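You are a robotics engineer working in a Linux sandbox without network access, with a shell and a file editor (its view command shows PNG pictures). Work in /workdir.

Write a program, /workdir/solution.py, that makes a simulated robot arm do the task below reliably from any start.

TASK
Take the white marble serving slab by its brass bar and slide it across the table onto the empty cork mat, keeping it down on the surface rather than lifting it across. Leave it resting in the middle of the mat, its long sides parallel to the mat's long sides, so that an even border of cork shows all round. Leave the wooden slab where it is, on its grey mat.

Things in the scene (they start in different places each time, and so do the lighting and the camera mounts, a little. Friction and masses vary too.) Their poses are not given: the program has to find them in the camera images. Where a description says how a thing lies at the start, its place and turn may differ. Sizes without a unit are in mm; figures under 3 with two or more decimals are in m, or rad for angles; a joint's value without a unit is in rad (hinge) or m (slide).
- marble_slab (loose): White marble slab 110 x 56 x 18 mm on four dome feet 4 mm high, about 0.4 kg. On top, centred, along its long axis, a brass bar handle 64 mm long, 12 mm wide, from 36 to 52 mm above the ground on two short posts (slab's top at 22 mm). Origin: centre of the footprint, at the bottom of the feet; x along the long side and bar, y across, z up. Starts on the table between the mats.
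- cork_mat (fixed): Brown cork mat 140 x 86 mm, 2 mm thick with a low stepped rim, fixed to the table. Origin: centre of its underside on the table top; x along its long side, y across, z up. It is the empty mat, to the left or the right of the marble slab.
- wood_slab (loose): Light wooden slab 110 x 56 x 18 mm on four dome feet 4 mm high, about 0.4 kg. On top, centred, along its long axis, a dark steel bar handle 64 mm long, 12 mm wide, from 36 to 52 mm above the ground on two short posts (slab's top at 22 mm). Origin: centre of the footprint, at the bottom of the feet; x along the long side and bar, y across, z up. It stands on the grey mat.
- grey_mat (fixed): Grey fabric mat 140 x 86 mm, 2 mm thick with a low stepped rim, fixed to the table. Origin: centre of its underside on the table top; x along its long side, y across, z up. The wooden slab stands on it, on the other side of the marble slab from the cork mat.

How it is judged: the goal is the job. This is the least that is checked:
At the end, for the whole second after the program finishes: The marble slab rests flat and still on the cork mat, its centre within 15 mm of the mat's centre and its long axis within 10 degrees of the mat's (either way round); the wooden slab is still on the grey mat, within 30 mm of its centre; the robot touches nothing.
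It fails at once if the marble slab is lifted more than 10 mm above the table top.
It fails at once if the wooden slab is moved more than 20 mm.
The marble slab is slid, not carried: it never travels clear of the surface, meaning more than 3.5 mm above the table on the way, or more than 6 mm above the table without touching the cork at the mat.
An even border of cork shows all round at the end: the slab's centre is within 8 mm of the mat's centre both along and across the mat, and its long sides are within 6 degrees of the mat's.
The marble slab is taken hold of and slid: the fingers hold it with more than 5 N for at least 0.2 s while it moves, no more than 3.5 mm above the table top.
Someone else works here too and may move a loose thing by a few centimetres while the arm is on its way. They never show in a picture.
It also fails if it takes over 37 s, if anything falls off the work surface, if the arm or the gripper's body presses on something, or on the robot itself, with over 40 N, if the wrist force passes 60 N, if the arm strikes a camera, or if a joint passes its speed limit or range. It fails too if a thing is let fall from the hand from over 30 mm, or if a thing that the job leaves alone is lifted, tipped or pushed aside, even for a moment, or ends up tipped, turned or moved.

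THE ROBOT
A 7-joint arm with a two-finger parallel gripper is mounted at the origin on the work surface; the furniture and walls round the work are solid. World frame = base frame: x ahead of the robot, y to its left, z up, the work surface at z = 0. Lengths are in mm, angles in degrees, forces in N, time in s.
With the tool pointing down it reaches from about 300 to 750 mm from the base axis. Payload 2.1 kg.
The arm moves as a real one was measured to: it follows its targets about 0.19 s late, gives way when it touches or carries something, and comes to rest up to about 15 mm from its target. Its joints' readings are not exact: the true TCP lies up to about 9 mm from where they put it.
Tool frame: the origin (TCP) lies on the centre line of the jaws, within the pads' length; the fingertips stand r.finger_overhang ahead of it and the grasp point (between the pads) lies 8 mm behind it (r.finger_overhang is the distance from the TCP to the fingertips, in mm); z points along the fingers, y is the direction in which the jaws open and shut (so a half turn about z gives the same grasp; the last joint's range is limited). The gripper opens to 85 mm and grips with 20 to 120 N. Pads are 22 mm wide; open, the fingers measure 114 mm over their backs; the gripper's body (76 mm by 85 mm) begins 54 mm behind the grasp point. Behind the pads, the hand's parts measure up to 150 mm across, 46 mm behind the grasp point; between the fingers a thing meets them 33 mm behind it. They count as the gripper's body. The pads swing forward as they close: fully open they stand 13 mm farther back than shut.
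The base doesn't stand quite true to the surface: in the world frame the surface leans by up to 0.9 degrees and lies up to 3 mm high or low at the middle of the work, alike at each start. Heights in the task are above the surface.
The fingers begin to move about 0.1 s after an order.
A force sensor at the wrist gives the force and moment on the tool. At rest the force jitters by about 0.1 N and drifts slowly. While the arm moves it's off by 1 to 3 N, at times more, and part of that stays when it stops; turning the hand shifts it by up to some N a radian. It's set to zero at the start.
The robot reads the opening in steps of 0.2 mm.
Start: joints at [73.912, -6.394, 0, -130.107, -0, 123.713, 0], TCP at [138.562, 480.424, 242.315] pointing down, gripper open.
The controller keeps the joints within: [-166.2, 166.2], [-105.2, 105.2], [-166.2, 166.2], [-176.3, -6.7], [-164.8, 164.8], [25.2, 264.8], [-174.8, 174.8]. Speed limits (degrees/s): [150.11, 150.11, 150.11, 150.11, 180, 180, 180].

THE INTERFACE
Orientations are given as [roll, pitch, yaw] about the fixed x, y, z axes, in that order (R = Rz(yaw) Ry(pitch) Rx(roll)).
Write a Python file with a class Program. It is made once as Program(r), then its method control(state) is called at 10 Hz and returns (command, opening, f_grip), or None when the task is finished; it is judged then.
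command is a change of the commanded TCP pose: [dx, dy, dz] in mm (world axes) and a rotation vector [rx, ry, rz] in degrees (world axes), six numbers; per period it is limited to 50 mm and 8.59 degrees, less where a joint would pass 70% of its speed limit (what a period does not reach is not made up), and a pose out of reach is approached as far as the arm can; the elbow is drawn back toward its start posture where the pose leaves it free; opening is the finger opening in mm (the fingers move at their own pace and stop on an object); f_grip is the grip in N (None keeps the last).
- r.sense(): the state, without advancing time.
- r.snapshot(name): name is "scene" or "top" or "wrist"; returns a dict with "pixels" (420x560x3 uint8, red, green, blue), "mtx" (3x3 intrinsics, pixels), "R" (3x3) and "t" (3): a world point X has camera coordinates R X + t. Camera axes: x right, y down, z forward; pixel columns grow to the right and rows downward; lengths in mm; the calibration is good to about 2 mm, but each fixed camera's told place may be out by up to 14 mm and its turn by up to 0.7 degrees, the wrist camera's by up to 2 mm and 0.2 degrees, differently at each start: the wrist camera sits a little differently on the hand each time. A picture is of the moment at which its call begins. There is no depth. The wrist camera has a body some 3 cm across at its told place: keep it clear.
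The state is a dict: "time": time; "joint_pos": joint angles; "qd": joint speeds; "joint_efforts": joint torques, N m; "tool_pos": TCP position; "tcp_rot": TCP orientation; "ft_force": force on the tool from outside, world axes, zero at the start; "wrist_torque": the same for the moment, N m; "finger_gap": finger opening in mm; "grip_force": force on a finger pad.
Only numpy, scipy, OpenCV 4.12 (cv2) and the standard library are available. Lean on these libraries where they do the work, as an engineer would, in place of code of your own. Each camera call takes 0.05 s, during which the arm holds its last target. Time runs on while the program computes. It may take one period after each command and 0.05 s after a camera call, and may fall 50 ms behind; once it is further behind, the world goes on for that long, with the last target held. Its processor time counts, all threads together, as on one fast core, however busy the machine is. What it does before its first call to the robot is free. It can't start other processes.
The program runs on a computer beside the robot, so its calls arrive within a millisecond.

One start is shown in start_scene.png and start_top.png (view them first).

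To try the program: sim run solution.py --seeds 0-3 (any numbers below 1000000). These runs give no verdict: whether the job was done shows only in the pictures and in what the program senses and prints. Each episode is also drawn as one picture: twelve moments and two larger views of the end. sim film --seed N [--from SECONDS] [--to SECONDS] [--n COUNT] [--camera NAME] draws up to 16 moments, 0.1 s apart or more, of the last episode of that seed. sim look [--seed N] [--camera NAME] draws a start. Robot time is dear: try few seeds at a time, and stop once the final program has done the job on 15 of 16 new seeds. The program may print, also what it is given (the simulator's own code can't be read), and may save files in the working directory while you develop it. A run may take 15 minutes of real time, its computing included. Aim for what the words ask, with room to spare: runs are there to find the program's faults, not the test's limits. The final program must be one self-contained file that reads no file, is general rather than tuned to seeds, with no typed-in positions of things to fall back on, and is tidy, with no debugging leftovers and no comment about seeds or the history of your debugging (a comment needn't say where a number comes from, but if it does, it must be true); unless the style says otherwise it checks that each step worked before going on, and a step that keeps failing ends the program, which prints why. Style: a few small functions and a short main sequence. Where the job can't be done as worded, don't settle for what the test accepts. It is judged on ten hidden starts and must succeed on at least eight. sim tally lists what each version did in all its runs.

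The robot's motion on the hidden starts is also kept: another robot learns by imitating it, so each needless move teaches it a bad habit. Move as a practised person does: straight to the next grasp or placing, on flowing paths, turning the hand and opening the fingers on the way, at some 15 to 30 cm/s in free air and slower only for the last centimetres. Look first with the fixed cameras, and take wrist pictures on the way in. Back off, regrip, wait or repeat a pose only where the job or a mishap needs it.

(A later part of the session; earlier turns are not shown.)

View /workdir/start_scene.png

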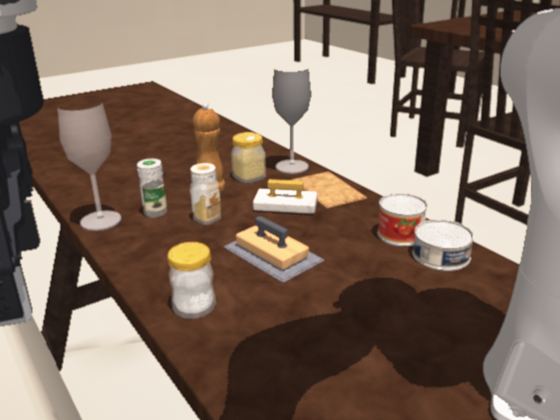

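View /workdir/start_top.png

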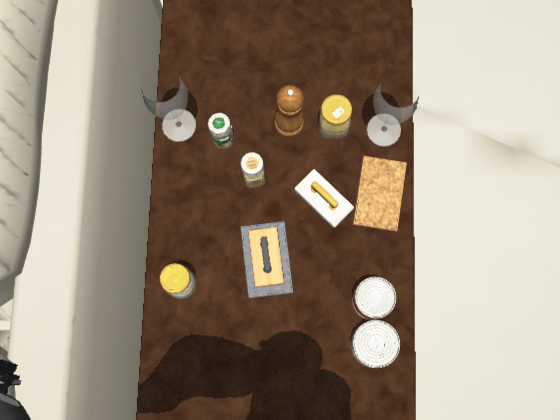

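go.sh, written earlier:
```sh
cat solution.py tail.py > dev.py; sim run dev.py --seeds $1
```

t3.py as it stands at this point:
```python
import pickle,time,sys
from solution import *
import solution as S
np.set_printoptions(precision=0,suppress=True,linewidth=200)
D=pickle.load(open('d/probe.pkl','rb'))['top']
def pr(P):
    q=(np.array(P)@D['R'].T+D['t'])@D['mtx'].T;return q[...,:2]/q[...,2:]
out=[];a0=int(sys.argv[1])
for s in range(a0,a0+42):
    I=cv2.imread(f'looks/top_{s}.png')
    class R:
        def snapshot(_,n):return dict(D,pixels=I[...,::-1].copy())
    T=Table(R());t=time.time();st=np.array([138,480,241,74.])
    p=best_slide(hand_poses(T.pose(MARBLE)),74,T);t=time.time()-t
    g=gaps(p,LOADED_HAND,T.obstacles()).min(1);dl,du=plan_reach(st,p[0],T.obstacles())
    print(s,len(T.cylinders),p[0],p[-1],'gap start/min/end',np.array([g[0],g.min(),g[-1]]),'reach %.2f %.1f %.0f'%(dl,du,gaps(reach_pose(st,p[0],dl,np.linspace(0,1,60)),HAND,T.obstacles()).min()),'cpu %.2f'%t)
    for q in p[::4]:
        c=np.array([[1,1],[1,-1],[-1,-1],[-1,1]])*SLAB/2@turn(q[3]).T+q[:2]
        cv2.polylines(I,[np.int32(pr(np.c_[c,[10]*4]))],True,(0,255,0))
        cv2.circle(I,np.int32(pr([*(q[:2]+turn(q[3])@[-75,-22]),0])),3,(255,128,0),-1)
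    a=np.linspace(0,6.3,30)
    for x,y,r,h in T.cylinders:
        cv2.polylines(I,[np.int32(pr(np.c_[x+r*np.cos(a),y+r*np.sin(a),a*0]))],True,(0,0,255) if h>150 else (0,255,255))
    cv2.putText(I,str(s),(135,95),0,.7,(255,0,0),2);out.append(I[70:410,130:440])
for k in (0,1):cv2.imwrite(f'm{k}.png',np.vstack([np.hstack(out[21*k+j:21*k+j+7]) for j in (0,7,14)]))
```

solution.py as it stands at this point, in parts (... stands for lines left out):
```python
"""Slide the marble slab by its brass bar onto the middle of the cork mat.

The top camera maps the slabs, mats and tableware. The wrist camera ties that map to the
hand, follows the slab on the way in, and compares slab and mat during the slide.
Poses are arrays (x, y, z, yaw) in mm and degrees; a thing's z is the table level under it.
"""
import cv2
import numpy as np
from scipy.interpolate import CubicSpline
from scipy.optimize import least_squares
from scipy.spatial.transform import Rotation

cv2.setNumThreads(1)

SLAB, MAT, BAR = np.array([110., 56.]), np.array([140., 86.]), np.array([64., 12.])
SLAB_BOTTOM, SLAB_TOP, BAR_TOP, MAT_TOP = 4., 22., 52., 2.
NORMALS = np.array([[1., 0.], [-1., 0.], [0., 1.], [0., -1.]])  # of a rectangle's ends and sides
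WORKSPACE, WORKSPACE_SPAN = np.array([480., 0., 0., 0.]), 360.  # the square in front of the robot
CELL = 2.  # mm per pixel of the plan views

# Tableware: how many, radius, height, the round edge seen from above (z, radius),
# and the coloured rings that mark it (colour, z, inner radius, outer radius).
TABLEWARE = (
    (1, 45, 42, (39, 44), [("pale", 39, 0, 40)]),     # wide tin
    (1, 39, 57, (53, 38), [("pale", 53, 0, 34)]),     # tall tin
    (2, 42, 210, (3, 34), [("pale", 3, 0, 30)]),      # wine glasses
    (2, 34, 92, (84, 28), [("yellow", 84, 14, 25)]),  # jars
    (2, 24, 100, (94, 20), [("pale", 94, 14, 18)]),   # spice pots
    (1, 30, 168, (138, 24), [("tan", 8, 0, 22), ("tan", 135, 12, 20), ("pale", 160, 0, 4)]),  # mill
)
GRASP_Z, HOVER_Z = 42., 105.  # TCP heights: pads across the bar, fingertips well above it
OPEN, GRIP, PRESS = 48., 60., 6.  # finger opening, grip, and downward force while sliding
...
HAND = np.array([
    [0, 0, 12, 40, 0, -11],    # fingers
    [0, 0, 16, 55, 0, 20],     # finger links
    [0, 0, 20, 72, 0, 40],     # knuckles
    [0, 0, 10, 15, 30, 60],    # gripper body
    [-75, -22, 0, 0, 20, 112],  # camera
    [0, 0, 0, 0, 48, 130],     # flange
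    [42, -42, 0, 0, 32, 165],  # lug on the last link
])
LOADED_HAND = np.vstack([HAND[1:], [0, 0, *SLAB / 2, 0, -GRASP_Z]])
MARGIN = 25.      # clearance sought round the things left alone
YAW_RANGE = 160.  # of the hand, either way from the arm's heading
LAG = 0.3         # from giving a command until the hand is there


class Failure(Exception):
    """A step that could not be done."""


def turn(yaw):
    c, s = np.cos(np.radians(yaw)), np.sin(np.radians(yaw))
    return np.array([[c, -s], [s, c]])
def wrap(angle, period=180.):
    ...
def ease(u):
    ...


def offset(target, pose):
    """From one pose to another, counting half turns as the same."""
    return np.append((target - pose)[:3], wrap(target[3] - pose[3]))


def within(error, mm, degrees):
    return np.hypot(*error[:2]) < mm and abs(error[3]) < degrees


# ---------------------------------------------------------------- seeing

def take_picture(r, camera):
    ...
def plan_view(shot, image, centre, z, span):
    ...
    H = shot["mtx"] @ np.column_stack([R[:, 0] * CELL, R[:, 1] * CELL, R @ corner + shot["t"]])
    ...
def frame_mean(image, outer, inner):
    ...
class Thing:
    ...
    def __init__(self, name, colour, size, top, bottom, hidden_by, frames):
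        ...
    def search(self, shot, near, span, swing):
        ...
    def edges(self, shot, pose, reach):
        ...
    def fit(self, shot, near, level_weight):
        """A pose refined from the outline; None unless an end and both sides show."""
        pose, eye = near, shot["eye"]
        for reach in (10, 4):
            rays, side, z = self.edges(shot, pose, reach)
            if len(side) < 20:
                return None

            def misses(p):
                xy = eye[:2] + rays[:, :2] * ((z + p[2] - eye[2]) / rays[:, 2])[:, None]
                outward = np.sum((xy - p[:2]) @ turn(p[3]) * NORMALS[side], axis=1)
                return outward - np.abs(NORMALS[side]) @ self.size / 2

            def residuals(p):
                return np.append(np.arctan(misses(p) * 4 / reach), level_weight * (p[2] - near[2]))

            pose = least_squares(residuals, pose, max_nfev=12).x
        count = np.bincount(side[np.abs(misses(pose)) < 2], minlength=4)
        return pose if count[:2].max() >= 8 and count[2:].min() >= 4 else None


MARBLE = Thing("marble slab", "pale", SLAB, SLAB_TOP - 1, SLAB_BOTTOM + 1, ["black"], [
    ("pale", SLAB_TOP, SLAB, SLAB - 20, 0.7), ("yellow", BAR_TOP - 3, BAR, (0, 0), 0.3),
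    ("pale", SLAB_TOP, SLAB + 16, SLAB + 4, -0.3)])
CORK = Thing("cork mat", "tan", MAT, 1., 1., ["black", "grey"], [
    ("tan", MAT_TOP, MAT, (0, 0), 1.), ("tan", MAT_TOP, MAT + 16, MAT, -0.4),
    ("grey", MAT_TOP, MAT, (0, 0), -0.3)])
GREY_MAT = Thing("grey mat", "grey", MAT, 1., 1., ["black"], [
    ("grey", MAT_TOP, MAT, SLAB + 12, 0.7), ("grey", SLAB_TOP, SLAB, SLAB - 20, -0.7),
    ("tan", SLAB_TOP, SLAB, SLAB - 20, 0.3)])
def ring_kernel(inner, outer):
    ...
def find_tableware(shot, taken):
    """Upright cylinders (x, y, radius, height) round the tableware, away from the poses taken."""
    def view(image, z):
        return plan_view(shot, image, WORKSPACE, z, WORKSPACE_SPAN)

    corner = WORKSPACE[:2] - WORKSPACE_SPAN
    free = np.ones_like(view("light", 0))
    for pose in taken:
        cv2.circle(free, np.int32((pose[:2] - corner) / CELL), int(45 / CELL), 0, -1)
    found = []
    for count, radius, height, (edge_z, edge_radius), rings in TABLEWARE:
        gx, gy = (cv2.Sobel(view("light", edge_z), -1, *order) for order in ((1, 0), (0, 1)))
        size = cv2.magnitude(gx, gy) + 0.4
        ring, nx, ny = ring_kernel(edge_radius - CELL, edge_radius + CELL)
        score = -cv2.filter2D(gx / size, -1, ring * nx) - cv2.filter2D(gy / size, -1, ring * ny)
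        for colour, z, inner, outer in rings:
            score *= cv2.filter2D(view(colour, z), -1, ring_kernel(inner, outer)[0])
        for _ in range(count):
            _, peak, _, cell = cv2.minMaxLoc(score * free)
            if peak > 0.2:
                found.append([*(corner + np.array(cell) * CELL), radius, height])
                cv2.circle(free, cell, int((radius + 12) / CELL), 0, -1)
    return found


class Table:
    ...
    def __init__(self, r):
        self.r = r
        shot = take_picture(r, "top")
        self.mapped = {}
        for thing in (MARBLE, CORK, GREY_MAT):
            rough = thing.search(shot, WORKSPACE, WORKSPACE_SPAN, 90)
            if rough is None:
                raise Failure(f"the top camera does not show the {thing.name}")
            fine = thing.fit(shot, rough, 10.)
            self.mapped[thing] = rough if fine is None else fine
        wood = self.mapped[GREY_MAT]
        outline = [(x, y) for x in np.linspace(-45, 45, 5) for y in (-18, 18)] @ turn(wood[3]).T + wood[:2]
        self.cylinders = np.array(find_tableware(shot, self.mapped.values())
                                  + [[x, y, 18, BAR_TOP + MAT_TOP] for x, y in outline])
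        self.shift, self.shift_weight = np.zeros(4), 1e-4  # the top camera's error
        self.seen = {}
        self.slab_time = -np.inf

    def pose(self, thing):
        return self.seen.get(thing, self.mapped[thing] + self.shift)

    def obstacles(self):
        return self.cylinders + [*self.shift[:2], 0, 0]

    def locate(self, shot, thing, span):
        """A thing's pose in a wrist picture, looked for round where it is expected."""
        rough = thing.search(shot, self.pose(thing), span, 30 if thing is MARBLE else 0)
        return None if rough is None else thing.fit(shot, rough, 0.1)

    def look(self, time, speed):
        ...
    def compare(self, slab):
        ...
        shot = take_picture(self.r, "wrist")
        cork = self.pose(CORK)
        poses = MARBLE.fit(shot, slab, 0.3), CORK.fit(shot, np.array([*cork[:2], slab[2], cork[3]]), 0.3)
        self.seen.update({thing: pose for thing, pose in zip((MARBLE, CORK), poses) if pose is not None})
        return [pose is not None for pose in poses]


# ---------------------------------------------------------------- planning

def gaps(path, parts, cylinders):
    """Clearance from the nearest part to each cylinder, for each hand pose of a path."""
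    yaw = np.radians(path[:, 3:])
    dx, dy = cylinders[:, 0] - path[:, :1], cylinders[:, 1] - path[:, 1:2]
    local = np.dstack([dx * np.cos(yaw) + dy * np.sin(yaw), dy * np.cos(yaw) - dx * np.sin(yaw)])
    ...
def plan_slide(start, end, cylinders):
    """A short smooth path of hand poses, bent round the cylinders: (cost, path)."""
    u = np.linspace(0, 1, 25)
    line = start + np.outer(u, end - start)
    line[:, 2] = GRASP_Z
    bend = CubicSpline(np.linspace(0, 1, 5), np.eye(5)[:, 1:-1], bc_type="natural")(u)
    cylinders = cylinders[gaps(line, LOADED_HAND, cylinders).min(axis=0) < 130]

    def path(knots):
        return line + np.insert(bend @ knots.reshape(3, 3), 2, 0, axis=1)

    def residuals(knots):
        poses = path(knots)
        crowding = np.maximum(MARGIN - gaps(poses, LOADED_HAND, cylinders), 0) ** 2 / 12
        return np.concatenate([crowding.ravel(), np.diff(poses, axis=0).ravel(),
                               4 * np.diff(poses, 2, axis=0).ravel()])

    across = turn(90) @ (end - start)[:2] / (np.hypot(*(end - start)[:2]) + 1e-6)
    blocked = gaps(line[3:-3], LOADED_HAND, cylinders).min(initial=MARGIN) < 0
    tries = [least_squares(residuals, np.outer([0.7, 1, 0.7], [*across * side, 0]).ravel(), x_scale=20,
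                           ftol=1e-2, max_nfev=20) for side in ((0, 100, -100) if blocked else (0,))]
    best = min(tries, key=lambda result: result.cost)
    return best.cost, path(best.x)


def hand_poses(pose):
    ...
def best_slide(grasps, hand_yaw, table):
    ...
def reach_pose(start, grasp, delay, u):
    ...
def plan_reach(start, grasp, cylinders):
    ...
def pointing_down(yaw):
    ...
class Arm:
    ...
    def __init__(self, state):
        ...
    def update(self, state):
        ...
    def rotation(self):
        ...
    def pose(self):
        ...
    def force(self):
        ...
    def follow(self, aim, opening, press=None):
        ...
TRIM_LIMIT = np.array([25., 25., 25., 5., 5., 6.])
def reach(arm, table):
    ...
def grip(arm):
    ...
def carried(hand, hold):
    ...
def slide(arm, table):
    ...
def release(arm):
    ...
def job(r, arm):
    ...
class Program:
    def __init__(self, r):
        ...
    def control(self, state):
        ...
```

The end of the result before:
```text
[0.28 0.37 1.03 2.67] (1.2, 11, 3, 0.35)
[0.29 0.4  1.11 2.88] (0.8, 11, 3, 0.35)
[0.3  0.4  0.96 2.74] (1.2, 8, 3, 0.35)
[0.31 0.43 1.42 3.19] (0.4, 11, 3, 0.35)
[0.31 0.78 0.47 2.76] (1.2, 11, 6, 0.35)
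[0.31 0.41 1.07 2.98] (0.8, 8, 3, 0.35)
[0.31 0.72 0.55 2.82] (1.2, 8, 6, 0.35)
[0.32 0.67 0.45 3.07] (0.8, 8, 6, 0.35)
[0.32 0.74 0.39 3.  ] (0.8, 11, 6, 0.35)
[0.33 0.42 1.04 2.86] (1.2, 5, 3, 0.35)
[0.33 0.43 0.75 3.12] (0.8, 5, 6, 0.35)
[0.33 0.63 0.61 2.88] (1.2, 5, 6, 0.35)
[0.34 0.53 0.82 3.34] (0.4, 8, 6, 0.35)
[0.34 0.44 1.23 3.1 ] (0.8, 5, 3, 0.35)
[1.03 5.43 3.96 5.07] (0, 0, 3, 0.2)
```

```bash
cd /workdir; python3 - <<'E'
s=open('solution.py').read()
def sub(a,b,new):
    global s
    i=s.index(a);j=s.index(b,i) if b else len(s);s=s[:i]+new+s[j:]
sub('# Tableware:','class Failure','''# Tableware: how many, the round edge seen from above (z, radius), the coloured rings that mark
# it (colour, z, inner radius, outer radius), and its shape as cylinders (radius, bottom, top).
TABLEWARE = (
    (1, (39, 44), [("pale", 39, 0, 40)], [(45, 0, 42)]),  # wide tin
    (1, (53, 38), [("pale", 53, 0, 34)], [(39, 0, 57)]),  # tall tin
    (2, (3, 34), [("pale", 3, 0, 30)], [(35, 0, 10), (28, 10, 105), (42, 105, 210)]),  # wine glasses
    (2, (84, 28), [("yellow", 84, 14, 25)], [(34, 0, 92)]),  # jars
    (2, (94, 20), [("pale", 94, 14, 18)], [(24, 0, 100)]),  # spice pots
    (1, (138, 24), [("tan", 8, 0, 22), ("tan", 135, 12, 20), ("pale", 160, 0, 4)],
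     [(30, 0, 60), (25, 60, 168)]),  # pepper mill
)

GRASP_Z, RISE = 42., 65.   # TCP height with the pads across the bar; rise that clears the bar
OPEN, LET_GO = 42., 32.    # finger openings before the grasp and after it
GRIP, PRESS = 60., 4.5     # forces on the bar and, while sliding, down on the table
MARGIN = 25.               # clearance sought round the things left alone
YAW_RANGE = 155.           # of the hand, either way from the arm's heading
LAG = 0.3                  # from giving a command until the hand is there
DRAG = 8.                  # lead that the soft arm needs to overcome the slab's friction
TRIM_LIMIT = np.array([25., 25., 25., 4., 4., 6.])


''')
s=s.replace('''def within(''','''def placed(frame, local):
    """A pose given relative to another, in the world."""
    return frame + [*turn(frame[3]) @ local[:2], *local[2:]]


def within(''')
s=s.replace('"""Upright cylinders (x, y, radius, height) round','"""Upright cylinders (x, y, radius, bottom, top) round')
s=s.replace('for count, radius, height, (edge_z, edge_radius), rings in','for count, (edge_z, edge_radius), rings, shape in')
s=s.replace('found.append([*(corner + np.array(cell) * CELL), radius, height])','found += [[*(corner + np.array(cell) * CELL), *cylinder] for cylinder in shape]')
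s=s.replace('int((radius + 12) / CELL)','int((edge_radius + 16) / CELL)')
s=s.replace('[[x, y, 18, BAR_TOP + MAT_TOP] for','[[x, y, 16, 0, BAR_TOP + MAT_TOP] for').replace('np.linspace(-45, 45, 5) for y in (-18, 18)','np.linspace(-46, 46, 5) for y in (-19, 19)')
s=s.replace('[*self.shift[:2], 0, 0]','[*self.shift[:2], 0, 0, 0]')
sub('    def locate(','# ---------------------------------------------------------------- planning','''    def locate(self, shot, thing, level_weight):
        """A thing's pose in a wrist picture, looked for round where it is expected; or None."""
        span, swing = (150, 36) if thing is MARBLE else (120, 0)
        rough = thing.search(shot, self.pose(thing), span, swing)
        return None if rough is None else thing.fit(shot, rough, level_weight)

    def look(self, time, speed):
        """On the way in: follow the slab, and tie the map to the things that have not been moved."""
        shot = take_picture(self.r, "wrist")
        blur = 3 + speed / 25
        for thing in (CORK, GREY_MAT, MARBLE):
            pose = self.locate(shot, thing, 0.01 * blur ** 2)
            if pose is None:
                continue
            error = offset(pose, self.mapped[thing] + self.shift)
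            if thing is MARBLE:
                self.seen[MARBLE], self.slab_time = pose, time
            if within(error, 12 if thing is MARBLE else 45, 4):
                self.shift_weight += blur ** -2
                self.shift[:2] += error[:2] * blur ** -2 / self.shift_weight

    def compare(self, slab):
        """Measure the slab, expected at a given pose, and the cork; returns whether the slab shows."""
        shot = take_picture(self.r, "wrist")
        cork = np.array([*self.pose(CORK)[:2], slab[2], self.pose(CORK)[3]])
        found = {MARBLE: MARBLE.fit(shot, slab, 0.3), CORK: CORK.fit(shot, cork, 0.3)}
        if found[CORK] is None and CORK not in self.seen:
            found[CORK] = self.locate(shot, CORK, 0.3)
        self.seen.update({thing: pose for thing, pose in found.items() if pose is not None})
        return found[MARBLE] is not None


''')
sub('def gaps(',None,'''def hand_parts(opening, slab_x=None):
    """Rounded boxes about the TCP (centre x, y, half sizes x, y, rounding, bottom, top)."""
    parts = [
        [0, 0, 12, 15 + opening / 2, 0, -11, 35],      # fingers
        [0, 0, 19, 42 + opening * 0.4, 0, 32, 55],     # their links
        [0, 0, 15, 63 + opening * 0.14, 0, 55, 100],   # knuckles
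        [0, 0, 0, 2, 42, 46, 160],                     # gripper body
        [-75, -22, 0, 0, 20, 112, 160],                # camera
        [0, 0, 0, 0, 50, 155, 300],                    # last link
        [42, -42, 0, 0, 32, 165, 300],                 # lug on it
    ]
    if slab_x is not None:
        parts.append([slab_x, 0, *SLAB / 2, 0, -GRASP_Z, SLAB_TOP - GRASP_Z])
    return np.array(parts)


def gaps(path, parts, cylinders):
    """Clearance from the nearest part to each cylinder, for each hand pose of a path."""
    yaw, z = np.radians(path[:, 3:]), path[:, 2, None, None]
    dx, dy = cylinders[:, 0] - path[:, :1], cylinders[:, 1] - path[:, 1:2]
    local = np.dstack([dx * np.cos(yaw) + dy * np.sin(yaw), dy * np.cos(yaw) - dx * np.sin(yaw)])
    ox, oy = np.moveaxis(np.abs(local[:, :, None] - parts[:, :2]) - parts[:, 2:4], -1, 0)
    beside = np.hypot(np.maximum(ox, 0), np.maximum(oy, 0)) + np.minimum(np.maximum(ox, oy), 0)
    apart = np.maximum(z + parts[:, 5] - cylinders[:, 4:], cylinders[:, 3:4] - z - parts[:, 6])
    return np.maximum(beside - parts[:, 4] - cylinders[:, 2:3], apart).min(axis=2)


def crowding(clearance, wanted=MARGIN):
    return np.maximum(wanted - clearance, 0).ravel() ** 2 / 10


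def bend_path(start, end, parts, cylinders):
    """A short smooth path of hand poses, bent round the cylinders: (cost, path)."""
    u = np.linspace(0, 1, 25)[:, None]
    line = start + u * (end - start)
    line[:, 2] = GRASP_Z
    bend = CubicSpline(np.linspace(0, 1, 5), np.eye(5)[:, 1:-1], bc_type="natural")(u[:, 0])
    cylinders = cylinders[gaps(line, parts, cylinders).min(axis=0) < 130]
    clear, gain = gaps(line, parts, cylinders), 0.5 * np.linalg.norm(end - start)
    wanted = np.minimum(np.minimum(clear[0] + gain * u, clear[-1] + gain * (1 - u)), MARGIN)

    def path(knots):
        return line + np.insert(bend @ knots.reshape(3, 3), 2, 0, axis=1)

    def residuals(knots):
        poses = path(knots)
        return np.concatenate([crowding(gaps(poses, parts, cylinders), wanted),
                               np.diff(poses, axis=0).ravel(), 4 * np.diff(poses, 2, axis=0).ravel()])

    across = turn(90) @ (end - start)[:2] / (np.hypot(*(end - start)[:2]) + 1e-6)
    sides = (0, 100, -100) if (clear - wanted).min(initial=0) < -MARGIN else (0,)
    tries = [least_squares(residuals, np.outer([0.7, 1, 0.7], [*across * side, 0]).ravel(),
                           x_scale=20, ftol=1e-2, max_nfev=20) for side in sides]
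    best = min(tries, key=lambda result: result.cost)
    return best.cost, path(best.x)


def twist(hand):
    """The hand's yaw from the arm's heading, which the last joint has to supply."""
    return hand[3] - np.degrees(np.arctan2(hand[1], hand[0]))


def either_way(pose):
    """A thing's pose with each yaw, half turns apart, that the wrist can turn to."""
    poses = [np.append(pose[:3], wrap(pose[3]) + half_turn) for half_turn in (-180, 0, 180)]
    return [pose for pose in poses if abs(twist(pose)) < YAW_RANGE]


def plan_slide(table, hand, slabs, places):
    """The best of the slab's headings and places along its bar to hold it by: (place, hand path)."""
    cylinders, options = table.obstacles(), []
    for slab in slabs:
        for cork in either_way(table.pose(CORK)):
            def ends(place):
                return np.array([placed(pose * [1, 1, 0, 1], [place, 0, GRASP_Z, 0]) for pose in (slab, cork)])

            def tightness(place):
                clear = gaps(ends(place), hand_parts(OPEN, -place), cylinders)
                return 2 * np.sum(crowding(clear) ** 2) + place ** 2

            if abs(cork[3] - slab[3]) <= 160:
                place = min(places, key=tightness)
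                cost, path = bend_path(*ends(place), hand_parts(BAR[1], -place), cylinders)
                cost += tightness(place) + 0.04 * (twist(slab) - twist(hand)) ** 2
                options.append((cost, place, path))
    if not options:
        raise Failure("the wrist cannot turn the slab to the mat")
    return min(options, key=lambda option: option[0])[1:]


def reach_pose(start, grasp, delay, arch, u):
    """Pose at share u of a reach that is over the grasp early and descends after a delay."""
    share = ease(np.stack([u / 0.72, u / 0.72, (u - delay) / (1 - delay), u / 0.68], axis=-1))
    return start + share * (grasp - start) + np.multiply.outer(ease(4 * u), [0, 0, arch, 0]) * (1 - share)


def plan_reach(start, grasp, cylinders):
    """The most direct reach that keeps clear of the cylinders: (delay, arch) and duration."""
    shapes = [(delay, arch) for arch in (0, 60, 120) for delay in np.linspace(0.3, 0.65, 6)]
    u = np.linspace(0, 1, 40)
    clear = np.array([gaps(reach_pose(start, grasp, *shape, u), hand_parts(OPEN), cylinders).min()
                      for shape in shapes])
    delay, arch = shapes[np.argmax(clear >= min(1.5 * MARGIN, clear.max() - 3))]
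    move = np.abs(grasp - start)
    return (delay, arch), max(np.hypot(*move[:2]) / 145, move[3] / 36, (move[2] + arch) / 140 / (1 - delay), 1.)


# ---------------------------------------------------------------- moving

def pointing_down(yaw):
    return Rotation.from_euler("xyz", [180, 0, yaw], degrees=True)


class Arm:
    """Follows poses with the tool down, trimming away what the compliant arm falls short by."""

    def __init__(self, r):
        self.r, self.state = r, r.sense()
        self.time, self.dt, self.speed = self.state["time"], 0.1, 0.
        self.sent = np.array(self.state["tool_pos"]), self.rotation()
        self.aim = np.append(self.state["tool_pos"], self.state["tcp_rot"][2])
        self.history = [np.append(self.time, self.aim)]
        self.trim, self.rest_force = np.zeros(6), np.zeros(3)

    def update(self, state):
        elapsed = max(state["time"] - self.time, 0.05)
        self.speed = np.hypot(*np.subtract(state["tool_pos"], self.state["tool_pos"])[:2]) / elapsed
        self.state, self.time, self.dt = state, state["time"], 0.1

    def refresh(self):
        """Catch up after a picture, which lengthens the period."""
        self.update(self.r.sense())
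        self.dt = 0.15

    def rotation(self):
        return Rotation.from_euler("xyz", self.state["tcp_rot"], degrees=True)

    def pose(self):
        yaw = self.aim[3] + wrap(self.state["tcp_rot"][2] - self.aim[3], 360)
        return np.append(self.state["tool_pos"], yaw)

    def force(self):
        return self.state["ft_force"] - self.rest_force

    def relax(self):
        """Aim at where the hand is, so that it stops pushing."""
        self.aim = self.pose()
        self.history = [np.append(self.time, self.aim)]
        self.trim[:3] = 0

    def follow(self, aim, opening, sliding=False):
        """The command for one period. When sliding, it leads the slab and presses it down lightly."""
        times, *past = np.transpose(self.history[-8:])
        due = np.array([np.interp(self.time - LAG, times, values) for values in past])
        error, ahead = (due - self.pose())[:3], (aim - due)[:3]
        steady = error - ahead * (ahead @ error) / (ahead @ ahead + 15 ** 2)  # mere lateness left out
        turned = (pointing_down(due[3]) * self.rotation().inv()).as_rotvec(degrees=True)
        step = 0.25 * np.append(steady, turned / (1 + ((aim[3] - due[3]) / 3) ** 2))
        lead = np.zeros(3)
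        if sliding:
            step[2:5] = np.clip(0.12 * (self.force()[2] - PRESS), -1.5, 1), 0, 0
            to_go = (aim - self.pose())[:2]
            lead[:2] = np.clip(0.7 * error[:2], -12, 12) + DRAG * to_go / np.hypot(np.hypot(*to_go), 4)
        self.trim = np.clip(self.trim + step, -TRIM_LIMIT, TRIM_LIMIT)
        rotation = Rotation.from_rotvec(self.trim[3:], degrees=True) * pointing_down(aim[3])
        move = aim[:3] + self.trim[:3] + lead - self.sent[0]
        spin = (rotation * self.sent[1].inv()).as_rotvec(degrees=True)
        move, spin = move / max(1, np.linalg.norm(move) / 48), spin / max(1, np.linalg.norm(spin) / 8.4)
        self.sent = self.sent[0] + move, Rotation.from_rotvec(spin, degrees=True) * self.sent[1]
        self.aim = aim.copy()
        self.history.append(np.append(self.time, aim))
        return np.append(move, spin), opening, GRIP


def reach(arm, table):
    """Sweep in and down round the bar, following the slab with the wrist camera.

    Returns the place along the bar, or None if the slab was moved to where that grasp is unsafe.
    """
    start = arm.aim
    place, path = plan_slide(table, start, either_way(table.pose(MARBLE)), (0, -20, 20))
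    grasp = path[0] + [0, 0, table.pose(MARBLE)[2], 0]
    shape, duration = plan_reach(start, grasp, table.obstacles())
    planned_for = table.pose(MARBLE) - table.shift
    u, deadline = 0., arm.time + duration + 4
    for tick in count():
        if tick % 2 and within(grasp - arm.pose(), 330, 360):
            table.look(arm.time, arm.speed)
            arm.refresh()
        slab = table.pose(MARBLE)
        target = placed(grasp + offset(slab, grasp), [place, 0, GRASP_Z, 0])
        moved = not within(offset(slab - table.shift, planned_for), 15, 10)
        if moved and gaps(target[None], hand_parts(OPEN), table.obstacles()).min() < 6:
            return None
        grasp = grasp + np.clip(0.4 * (target - grasp), [-8, -8, -2, -3], [8, 8, 2, 3])
        lined_up = within(target - grasp, 8, 6) and arm.time - table.slab_time < 0.7
        if lined_up or arm.aim[2] > grasp[2] + RISE:
            u += arm.dt / duration
        miss = target - arm.pose()
        if u >= 1 and within(miss, 4, 3) and abs(miss[2]) < 5:
            return place
        if arm.time > deadline:
            raise Failure("could not get the fingers round the bar")
        yield arm.follow(reach_pose(start, grasp, *shape, u), OPEN)


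def grip(arm):
    """Close the fingers; returns whether the bar is between the pads."""
    arm.rest_force = np.array(arm.state["ft_force"])
    for _ in range(15):
        yield arm.follow(arm.aim, 0)
        if arm.state["grip_force"] > 15:
            return abs(arm.state["finger_gap"] - BAR[1]) < 5
    return False


def slide(arm, table, place):
    """Slide the slab along a clear path, homing on the mat's middle; returns what went wrong, if anything."""
    start, hold = arm.aim, np.array([-place, 0, -GRASP_Z, 0.])
    _, path = plan_slide(table, start, [placed(start, hold)], [place])
    path[:, 2] = start[2]
    steps = np.diff(path, axis=0)
    times = np.append(0, np.cumsum(np.hypot(np.hypot(*steps[:, :2].T) / 105, steps[:, 3] / 45) + 1e-4))
    curve, duration = CubicSpline(times / times[-1], path), times[-1] + 0.4
    u, correction, deadline = 0., np.zeros(4), arm.time + duration + 4
    for tick in count():
        hand = arm.pose()
        if abs(arm.state["finger_gap"] - BAR[1]) > 6:
            return "the bar slipped from the fingers"
        if np.hypot(*arm.force()[:2]) > 30 or arm.time > deadline:
            return "the slab got stuck"
        if tick % 2 and within(path[-1] - hand, 130, 360):
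            if table.compare(placed(hand, hold)):
                hold = offset(table.pose(MARBLE), hand)
                hold[:2] = turn(-hand[3]) @ hold[:2]
            arm.refresh()
        if u >= 1 and arm.speed < 12 and within(offset(table.pose(CORK), placed(arm.pose(), hold)), 2, 1.2):
            return None
        wanted = offset(table.pose(CORK), placed(path[-1] + correction, hold)) * [1, 1, 0, 1]
        correction += np.clip(0.5 * wanted, -4, 4)
        u += arm.dt / duration
        yield arm.follow(curve(ease(u)) + ease(u) * correction, 0, sliding=True)


def release(arm):
    """Take the load off, open the fingers and rise clear of the bar."""
    arm.relax()
    start, deadline = arm.aim, arm.time + 1.5
    while arm.state["finger_gap"] < BAR[1] + 5:
        if arm.time > deadline:
            raise Failure("the fingers do not open")
        yield arm.follow(start, LET_GO)
    for u in np.arange(1, 10) / 7:
        yield arm.follow(start + [0, 0, RISE * ease(u), 0], LET_GO)


def job(r, arm):
    table = Table(r)
    for _ in range(4):
        place = yield from reach(arm, table)
        if place is None:
            trouble = "the slab keeps being moved"
            continue
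        trouble = (yield from slide(arm, table, place)) if (yield from grip(arm)) else "the fingers missed the bar"
        slab = placed(arm.pose(), [-place, 0, -GRASP_Z, 0])
        yield from release(arm)
        if table.compare(slab) and CORK in table.seen:
            error = offset(table.pose(MARBLE), table.pose(CORK))
            if within(error, 5, 3.5):
                print(f"Done: {np.hypot(*error[:2]):.1f} mm and {abs(error[3]):.1f} degrees off the mat's middle.")
                return
        trouble = trouble or "the slab is not seen in the middle of the mat"
        print(f"Not done yet: {trouble}.")
    raise Failure(trouble)


class Program:
    def __init__(self, r):
        self.arm = Arm(r)
        self.steps = job(r, self.arm)

    def control(self, state):
        self.arm.update(state)
        try:
            return next(self.steps, None)
        except Failure as failure:
            print(f"Stopped: {failure}.")
            return None
''')
s=s.replace('import cv2\n','from itertools import count\n\nimport cv2\n',1)
s=s.replace('for count, (edge','for number, (edge').replace('range(count)','range(number)').replace('count = np.bincount','shown = np.bincount').replace('count[:2].max() >= 8 and count[2:]','shown[:2].max() >= 8 and shown[2:]')
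open('solution.py','w').write(s)
t=open('tail.py').read()
i=t.index('_bs=');j=t.index('_P=')
t=t[:i]+'''_bs=plan_slide
def plan_slide(table,*a):
    t=_tm.process_time();pl,p=_bs(table,*a)
    _L['ev'].append(('plan %d'%pl,p.copy(),table.obstacles(),gaps(p,hand_parts(12,-pl),table.obstacles()).min(),_tm.process_time()-t));return pl,p
'''+t[j:]
open('tail.py','w').write(t)
t=open('t3.py').read()
t=t.replace("p=best_slide(hand_poses(T.pose(MARBLE)),74,T)","pl,p=plan_slide(T,st,either_way(T.pose(MARBLE)),(0,-20,20))").replace('LOADED_HAND','hand_parts(12,-pl)').replace('HAND','hand_parts(OPEN)').replace("%(dl,du","%(dl[0]+dl[1],du").replace("p[0],dl,","p[0],*dl,").replace("len(T.cylinders)","len(T.cylinders),pl").replace("x,y,r,h in","x,y,r,_,h in").replace("*SLAB/2@turn(q[3]).T+q[:2]","*SLAB/2@turn(q[3]).T+q[:2]-turn(q[3])@[pl,0]")
open('t3.py','w').write(t)
E
python3 t3.py 0
```

View /workdir/m0.png

View /workdir/m1.png

```text
0 24 -20 [507. 138.  42.  78.] [391. 207.  42. -12.] gap start/min/end [30. 24. 39.] reach 0.30 3.5 30 cpu 0.07
1 24 -20 [539.  88.  42.  -4.] [586. -55.  42.  14.] gap start/min/end [38. 11. 11.] reach 0.30 3.9 37 cpu 0.00
2 24 0 [480.  62.  42. -57.] [431. 204.  42. -10.] gap start/min/end [22. 13. 13.] reach 0.30 3.7 18 cpu 0.02
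3 24 0 [554.  34.  42.  70.] [490. -93.  42.   3.] gap start/min/end [17. 17. 43.] reach 0.30 4.2 17 cpu 0.09
4 24 0 [556. 120.  42.  81.] [460. 251.  42. 169.] gap start/min/end [18. 18. 71.] reach 0.30 3.8 14 cpu 0.02
5 24 0 [497. 146.  42.  -3.] [520. -67.  42.  -4.] gap start/min/end [43. 39. 39.] reach 0.30 3.4 32 cpu 0.01
6 24 -20 [540. 116.  42. -37.] [452. 218.  42.  -4.] gap start/min/end [11. 11. 60.] reach 0.30 3.7 7 cpu 0.06
7 24 0 [562.  34.  42. -27.] [590. -62.  42.  -6.] gap start/min/end [63. 14. 14.] reach 0.30 4.2 42 cpu 0.01
8 24 0 [455. 145.  42. -50.] [590. 166.  42.  12.] gap start/min/end [50. 23. 23.] reach 0.30 3.4 62 cpu 0.01
9 24 -20 [441.  35.  42. -66.] [532.  -2.  42.   4.] gap start/min/end [30. 21. 21.] reach 0.30 3.9 18 cpu 0.01
10 24 0 [479.  28.  42.  21.] [468. 227.  42.  -9.] gap start/min/end [20. 20. 49.] reach 0.30 3.9 20 cpu 0.01
11 24 0 [444.   2.  42.  78.] [462. 174.  42. 163.] gap start/min/end [20. 20. 45.] reach 0.30 3.9 20 cpu 0.02
12 24 0 [531.  12.  42. -14.] [431. -90.  42. -11.] gap start/min/end [40. 17. 17.] reach 0.30 4.2 28 cpu 0.00
13 24 0 [520.  83.  42.   4.] [484. -57.  42.  -6.] gap start/min/end [55. 29. 29.] reach 0.30 3.8 51 cpu 0.00
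14 24 0 [465.  80.  42.  42.] [587.  36.  42.   8.] gap start/min/end [31. 21. 23.] reach 0.30 3.6 44 cpu 0.02
15 24 0 [512. 128.  42. -22.] [439. 243.  42. -18.] gap start/min/end [116.  30.  30.] reach 0.30 3.5 89 cpu 0.01
16 24 20 [520.  64.  42. -53.] [ 540. -119.   42.   -4.] gap start/min/end [ 3.  3. 53.] reach 0.30 3.9 0 cpu 0.01
17 24 0 [570.  88.  42.   5.] [551. 218.  42.  -4.] gap start/min/end [53. 53. 79.] reach 0.30 4.0 53 cpu 0.00
18 24 0 [508. 111.  42. -40.] [434. -21.  42. -15.] gap start/min/end [31. 23. 34.] reach 0.30 3.6 44 cpu 0.02
19 24 0 [442.  83.  42.  -3.] [536. -76.  42. -12.] gap start/min/end [45. 40. 47.] reach 0.30 3.4 43 cpu 0.00
20 24 0 [514. 154.  42.  89.] [ 489. -106.   42.    1.] gap start/min/end [31. 30. 30.] reach 0.30 3.4 46 cpu 0.01
21 24 0 [496.  63.  42. -17.] [574. 173.  42. -13.] gap start/min/end [43. 20. 20.] reach 0.30 3.8 37 cpu 0.01
22 24 0 [428.  90.  42.   7.] [420.   1.  42.   3.] gap start/min/end [21. 21. 37.] reach 0.30 3.4 37 cpu 0.00
23 24 0 [563.   2.  42.  63.] [479. 201.  42. 168.] gap start/min/end [23. 20. 30.] reach 0.30 4.4 20 cpu 0.19
24 24 0 [487. -11.  42. -10.] [ 446. -105.   42.    2.] gap start/min/end [21. 19. 19.] reach 0.30 4.2 21 cpu 0.01
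25 24 0 [590.  22.  42. -12.] [541. 250.  42.  -5.] gap start/min/end [20. 20. 78.] reach 0.30 4.4 20 cpu 0.00
26 24 0 [504.  84.  42.  -0.] [508. 224.  42.   3.] gap start/min/end [43. 43. 83.] reach 0.30 3.7 35 cpu 0.00
27 24 0 [469. 149.  42. -29.] [474. -45.  42.  -7.] gap start/min/end [20. 20. 25.] reach 0.30 3.2 20 cpu 0.01
28 24 -20 [413. 117.  42.  -1.] [564. 167.  42. -11.] gap start/min/end [35.  5.  5.] reach 0.30 3.1 28 cpu 0.00
29 24 0 [449. -14.  42.  26.] [454. -92.  42.   3.] gap start/min/end [60. 39. 39.] reach 0.30 4.0 75 cpu 0.01
30 24 0 [491. 105.  42.  10.] [453. 220.  42.   2.] gap start/min/end [113.  80.  80.] reach 0.30 3.6 101 cpu 0.00
31 24 0 [543. -16.  42.  56.] [ 545. -108.   42.    4.] gap start/min/end [36. 22. 41.] reach 0.30 4.4 36 cpu 0.01
32 24 0 [583. 101.  42.  -9.] [594.  16.  42.  -6.] gap start/min/end [36. -3. -3.] reach 0.30 4.0 39 cpu 0.01
33 24 0 [419.  41.  42.  37.] [558.  11.  42. -13.] gap start/min/end [53. 31. 31.] reach 0.30 3.6 69 cpu 0.01
34 24 0 [463.  51.  42.  38.] [352. 278.  42. 186.] gap start/min/end [40. 12. 18.] reach 0.30 3.7 36 cpu 0.13
35 24 0 [482. -14.  42. -15.] [525. -86.  42.  13.] gap start/min/end [51. 29. 29.] reach 0.30 4.2 48 cpu 0.01
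36 24 0 [517.  92.  42. -66.] [575. 247.  42.  -4.] gap start/min/end [23. 22. 23.] reach 0.30 3.9 20 cpu 0.02
37 24 0 [465. 147.  42. -34.] [ 512. -107.   42.    4.] gap start/min/end [43. 35. 35.] reach 0.30 3.2 31 cpu 0.01
38 24 0 [508.  72.  42. -12.] [504. 214.  42.   0.] gap start/min/end [56. 56. 67.] reach 0.30 3.8 52 cpu 0.00
39 24 0 [492.  67.  42.   5.] [528. -63.  42.  -6.] gap start/min/end [51. 51. 72.] reach 0.30 3.8 47 cpu 0.00
40 24 0 [449.  64.  42. -24.] [496. -68.  42. -22.] gap start/min/end [65. 65. 66.] reach 0.30 3.6 61 cpu 0.00
41 24 -20 [544. 166.  42. 150.] [399. 264.  42.  11.] gap start/min/end [-3. -3. 37.] reach 0.44 3.5 -4 cpu 0.12
```

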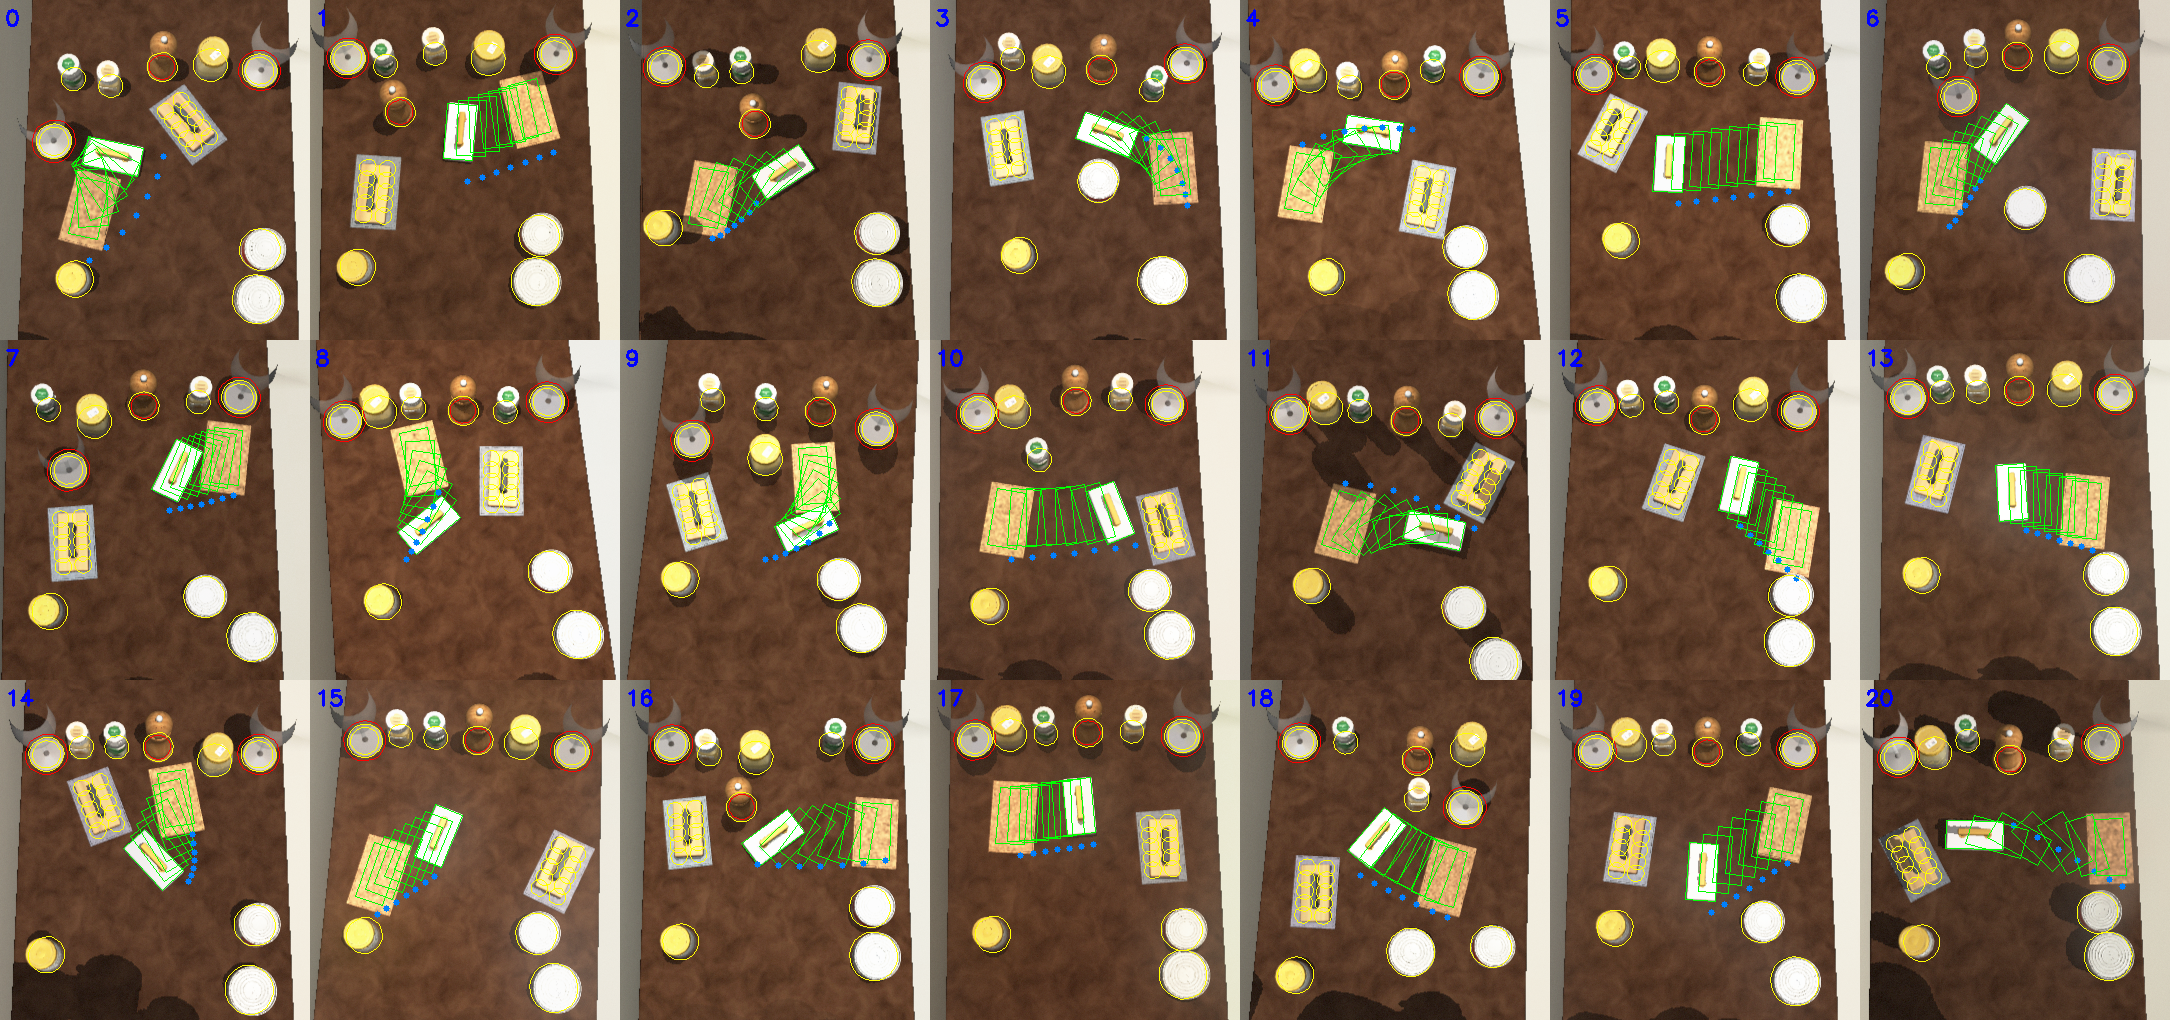

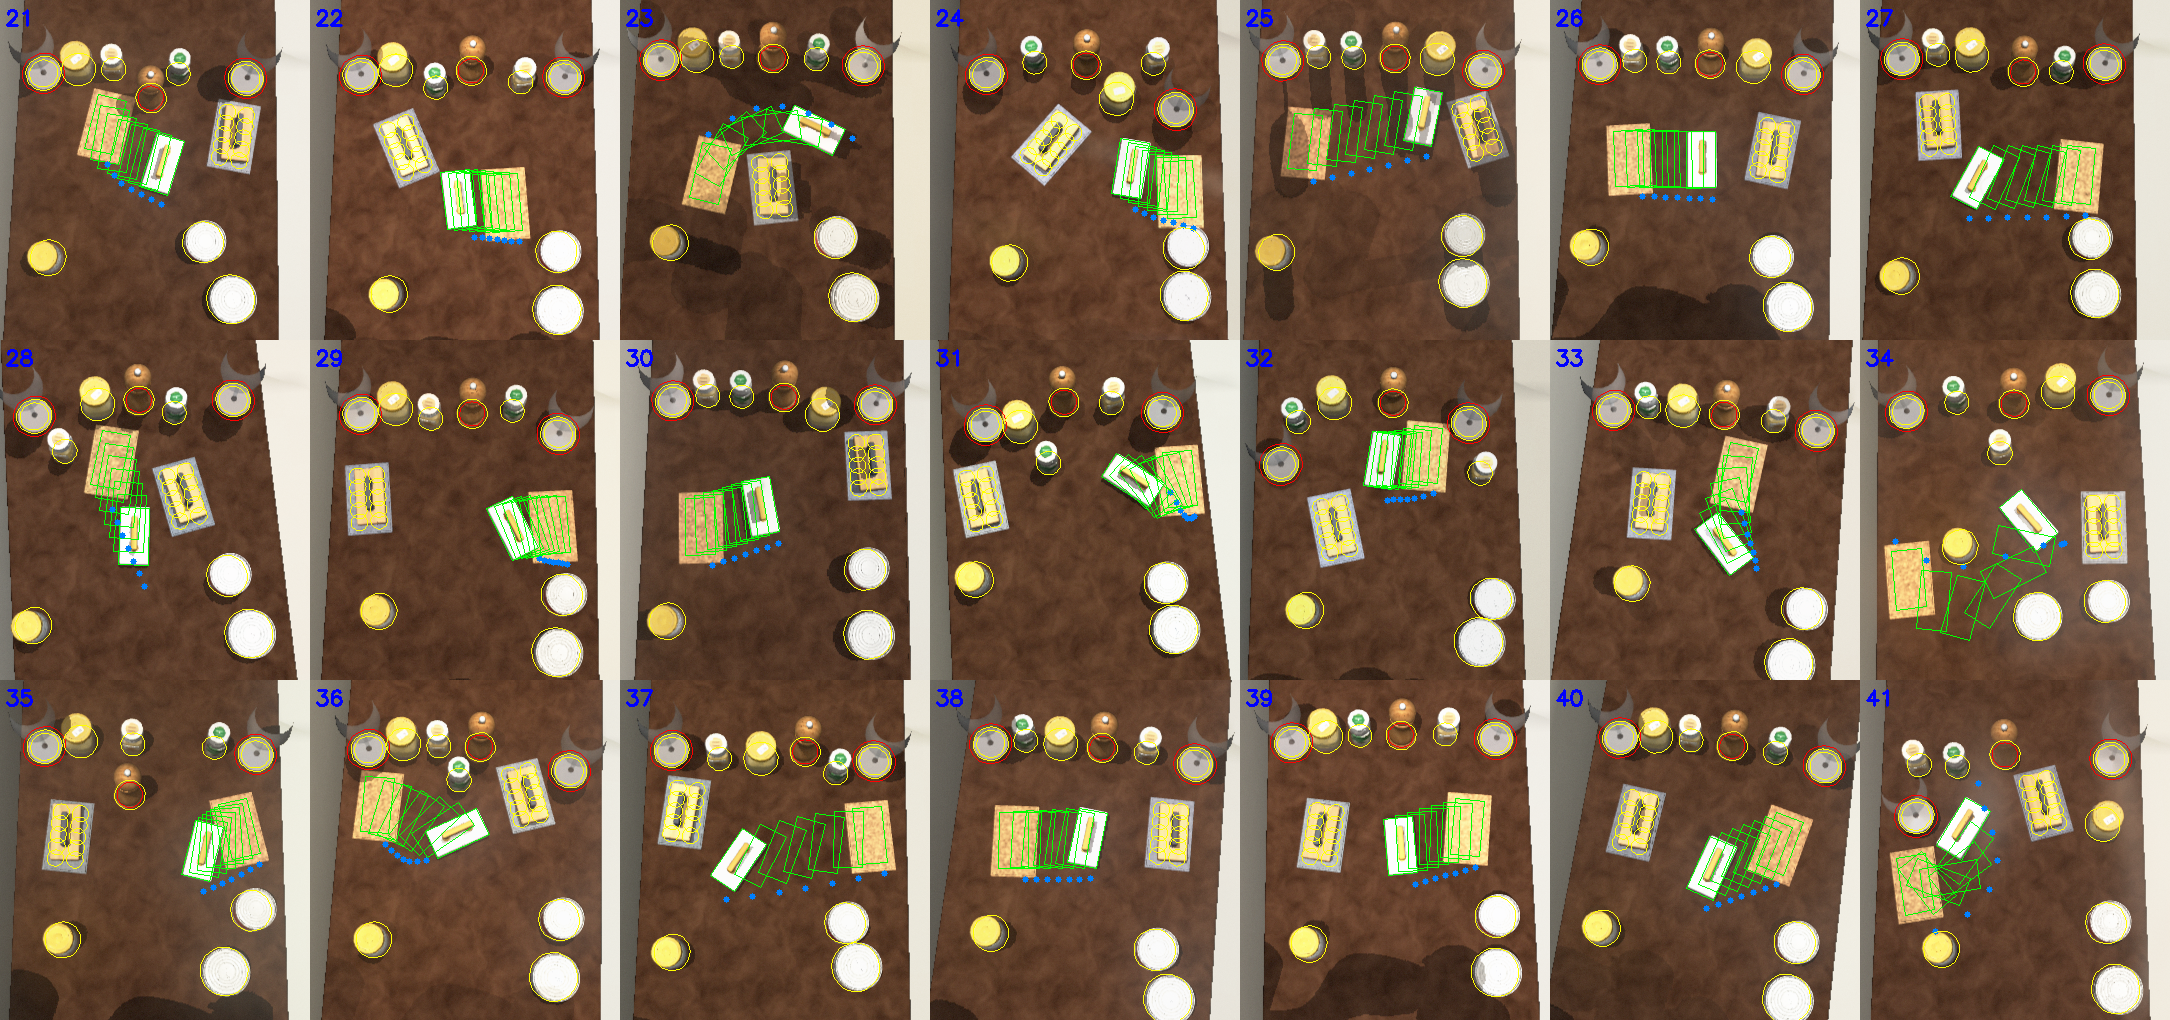

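```bash
cd /workdir; sed -i 's/\[42, -42, 0, 0, 32, 165, 300\],  /[42, -42, 0, 0, 32, 172, 300],  /' solution.py
cat > summ.py <<'E'
import pickle,sys,re,numpy as np
from solution import *
np.set_printoptions(precision=1,suppress=True,linewidth=250,floatmode='fixed')
for n in re.findall(r'log (\S+)',open('out.txt').read()):
    L=pickle.load(open(f'd/{n}.pkl','rb'));l=L['log']
    ph=[];[ph.append((e[1],e[0]['time'])) for e in l if not ph or ph[-1][0]!=e[1]]
    S=[e for e in l if e[1]=='slide'];print(n,' '.join('%s@%.1f'%(a[:3],b) for a,b in ph),[(e[0],round(e[1][0,3]),round(e[1][-1,3]),round(e[3])) for e in L['ev']])
    if not S:continue
    P=np.array([[*e[0]['tool_pos'],e[0]['tcp_rot'][2]] for e in S]);F=np.array([e[4] for e in S]);cyl=L['cyl']+[*S[0][7][:2],0,0,0];pl=int(L['ev'][-1][0][5:])
    lev=S[0][5][2];Q=P.copy();Q[:,2]=42
    Rr=np.array([[*e[0]['tool_pos']-[0,0,lev],e[0]['tcp_rot'][2]] for e in l if e[1]=='reach'])
    tilt=max(np.hypot(e[0]['tcp_rot'][0]%360-180,e[0]['tcp_rot'][1]) for e in S)
    print('   dz %.1f..%.1f Fz %.1f..%.1f Fxy %.1f tilt %.1f gap reach %.0f slide %.0f graspz %.1f'%((P[:,2]-P[0,2]).min(),(P[:,2]-P[0,2]).max(),F[1:,2].min(),F[:,2].max(),np.hypot(*F[:,:2].T).max(),tilt,gaps(Rr,hand_parts(42),cyl).min(),gaps(Q,hand_parts(12,-pl),cyl).min(),P[0,2]-lev),'shift',S[0][7][:2],'cork vs map',l[-1][6][:2]-L['mapped'][1][:2]-S[0][7][:2])
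E
sh go.sh 26,34,16,41 | tee out.txt; python3 summ.py
```

```text
seed 26: ran (10.17 s, 0.53 s of it while the program computed)
  peaks (forces smoothed over 0.04 s; joint_speed as a share of its limit): {'wrist_N': 11.85, 'joint_speed': 0.22}
  printed:
    Done: 1.8 mm and 0.2 degrees off the mat's middle.
    log 475_71
seed 34: ran (13.43 s, 0.68 s of it while the program computed)
  peaks (forces smoothed over 0.04 s; joint_speed as a share of its limit): {'wrist_N': 24.98, 'joint_speed': 0.23}
  printed:
    Done: 1.6 mm and 0.3 degrees off the mat's middle.
    log 426_24
seed 16: ran (11.67 s, 0.52 s of it while the program computed)
  peaks (forces smoothed over 0.04 s; joint_speed as a share of its limit): {'wrist_N': 9.79, 'joint_speed': 0.27}; upsets: ['marble_slab was moved 20 mm at 3.0 s']
  printed:
    Done: 2.0 mm and 0.3 degrees off the mat's middle.
    log 477_62
seed 41: ran (23.64 s, 0.84 s of it while the program computed)
  peaks (forces smoothed over 0.04 s; joint_speed as a share of its limit): {'wrist_N': 15.3, 'joint_speed': 0.48}; upsets: ['marble_slab was moved 15 mm at 2.5 s']
  printed:
    Not done yet: the slab is not seen in the middle of the mat.
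    Not done yet: the slab is not seen in the middle of the mat.
    Not done yet: the slab is not seen in the middle of the mat.
    Stopped: the slab is not seen in the middle of the mat.
    log 521_167
seed 16 drawn, picture: /workdir/pics/film_8_16.png
seed 26 drawn, picture: /workdir/pics/film_8_26.png
seed 34 drawn, picture: /workdir/pics/film_8_34.png
seed 41 drawn, picture: /workdir/pics/film_8_41.png
4 run
475_71 rea@0.0 gri@4.3 sli@4.7 rel@7.6 -@8.8 [('plan 0', 2, 6, 43), ('plan 0', 3, 6, 43)]
   dz -0.1..2.9 Fz 0.4..5.8 Fxy 9.7 tilt 1.6 gap reach 36 slide 43 graspz 42.1 shift [ 23.3 -14.0] cork vs map [0.2 2.5]
426_24 rea@0.0 gri@4.5 sli@4.9 rel@10.9 -@12.0 [('plan 0', 38, 186, 12), ('plan 0', 39, 186, 12)]
   dz 0.0..4.8 Fz -1.2..21.5 Fxy 18.5 tilt 1.8 gap reach 37 slide 10 graspz 40.7 shift [12.1  8.1] cork vs map [-4.1  1.6]
477_62 rea@0.0 gri@4.5 sli@4.9 rel@9.2 -@10.3 [('plan 20', -53, -6, 5), ('plan 20', -53, -6, -1), ('plan 20', -52, -6, 4), ('plan 20', -53, -6, 12)]
   dz -0.9..1.2 Fz -1.6..9.5 Fxy 14.5 tilt 2.3 gap reach 5 slide 13 graspz 40.4 shift [15.5  6.4] cork vs map [-5.3 -3.6]
521_167 rea@0.0 gri@7.7 sli@8.1 rel@13.7 rea@14.9 gri@16.7 sli@17.1 rel@17.6 rea@18.7 gri@20.2 sli@20.6 rel@21.1 -@22.2 [('plan -20', 150, 7, 1), ('plan 20', -31, 7, 7), ('plan 20', -31, 7, 7), ('plan 0', 7, 7, 26), ('plan 0', 7, 7, 26), ('plan 0', 7, 7, 26), ('plan 0', 7, 7, 26)]
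   dz -0.1..6.3 Fz 1.9..7.6 Fxy 12.6 tilt 2.7 gap reach -1 slide 4 graspz 42.1 shift [ 18.6 -21.3] cork vs map [-0.0 -0.0]
```

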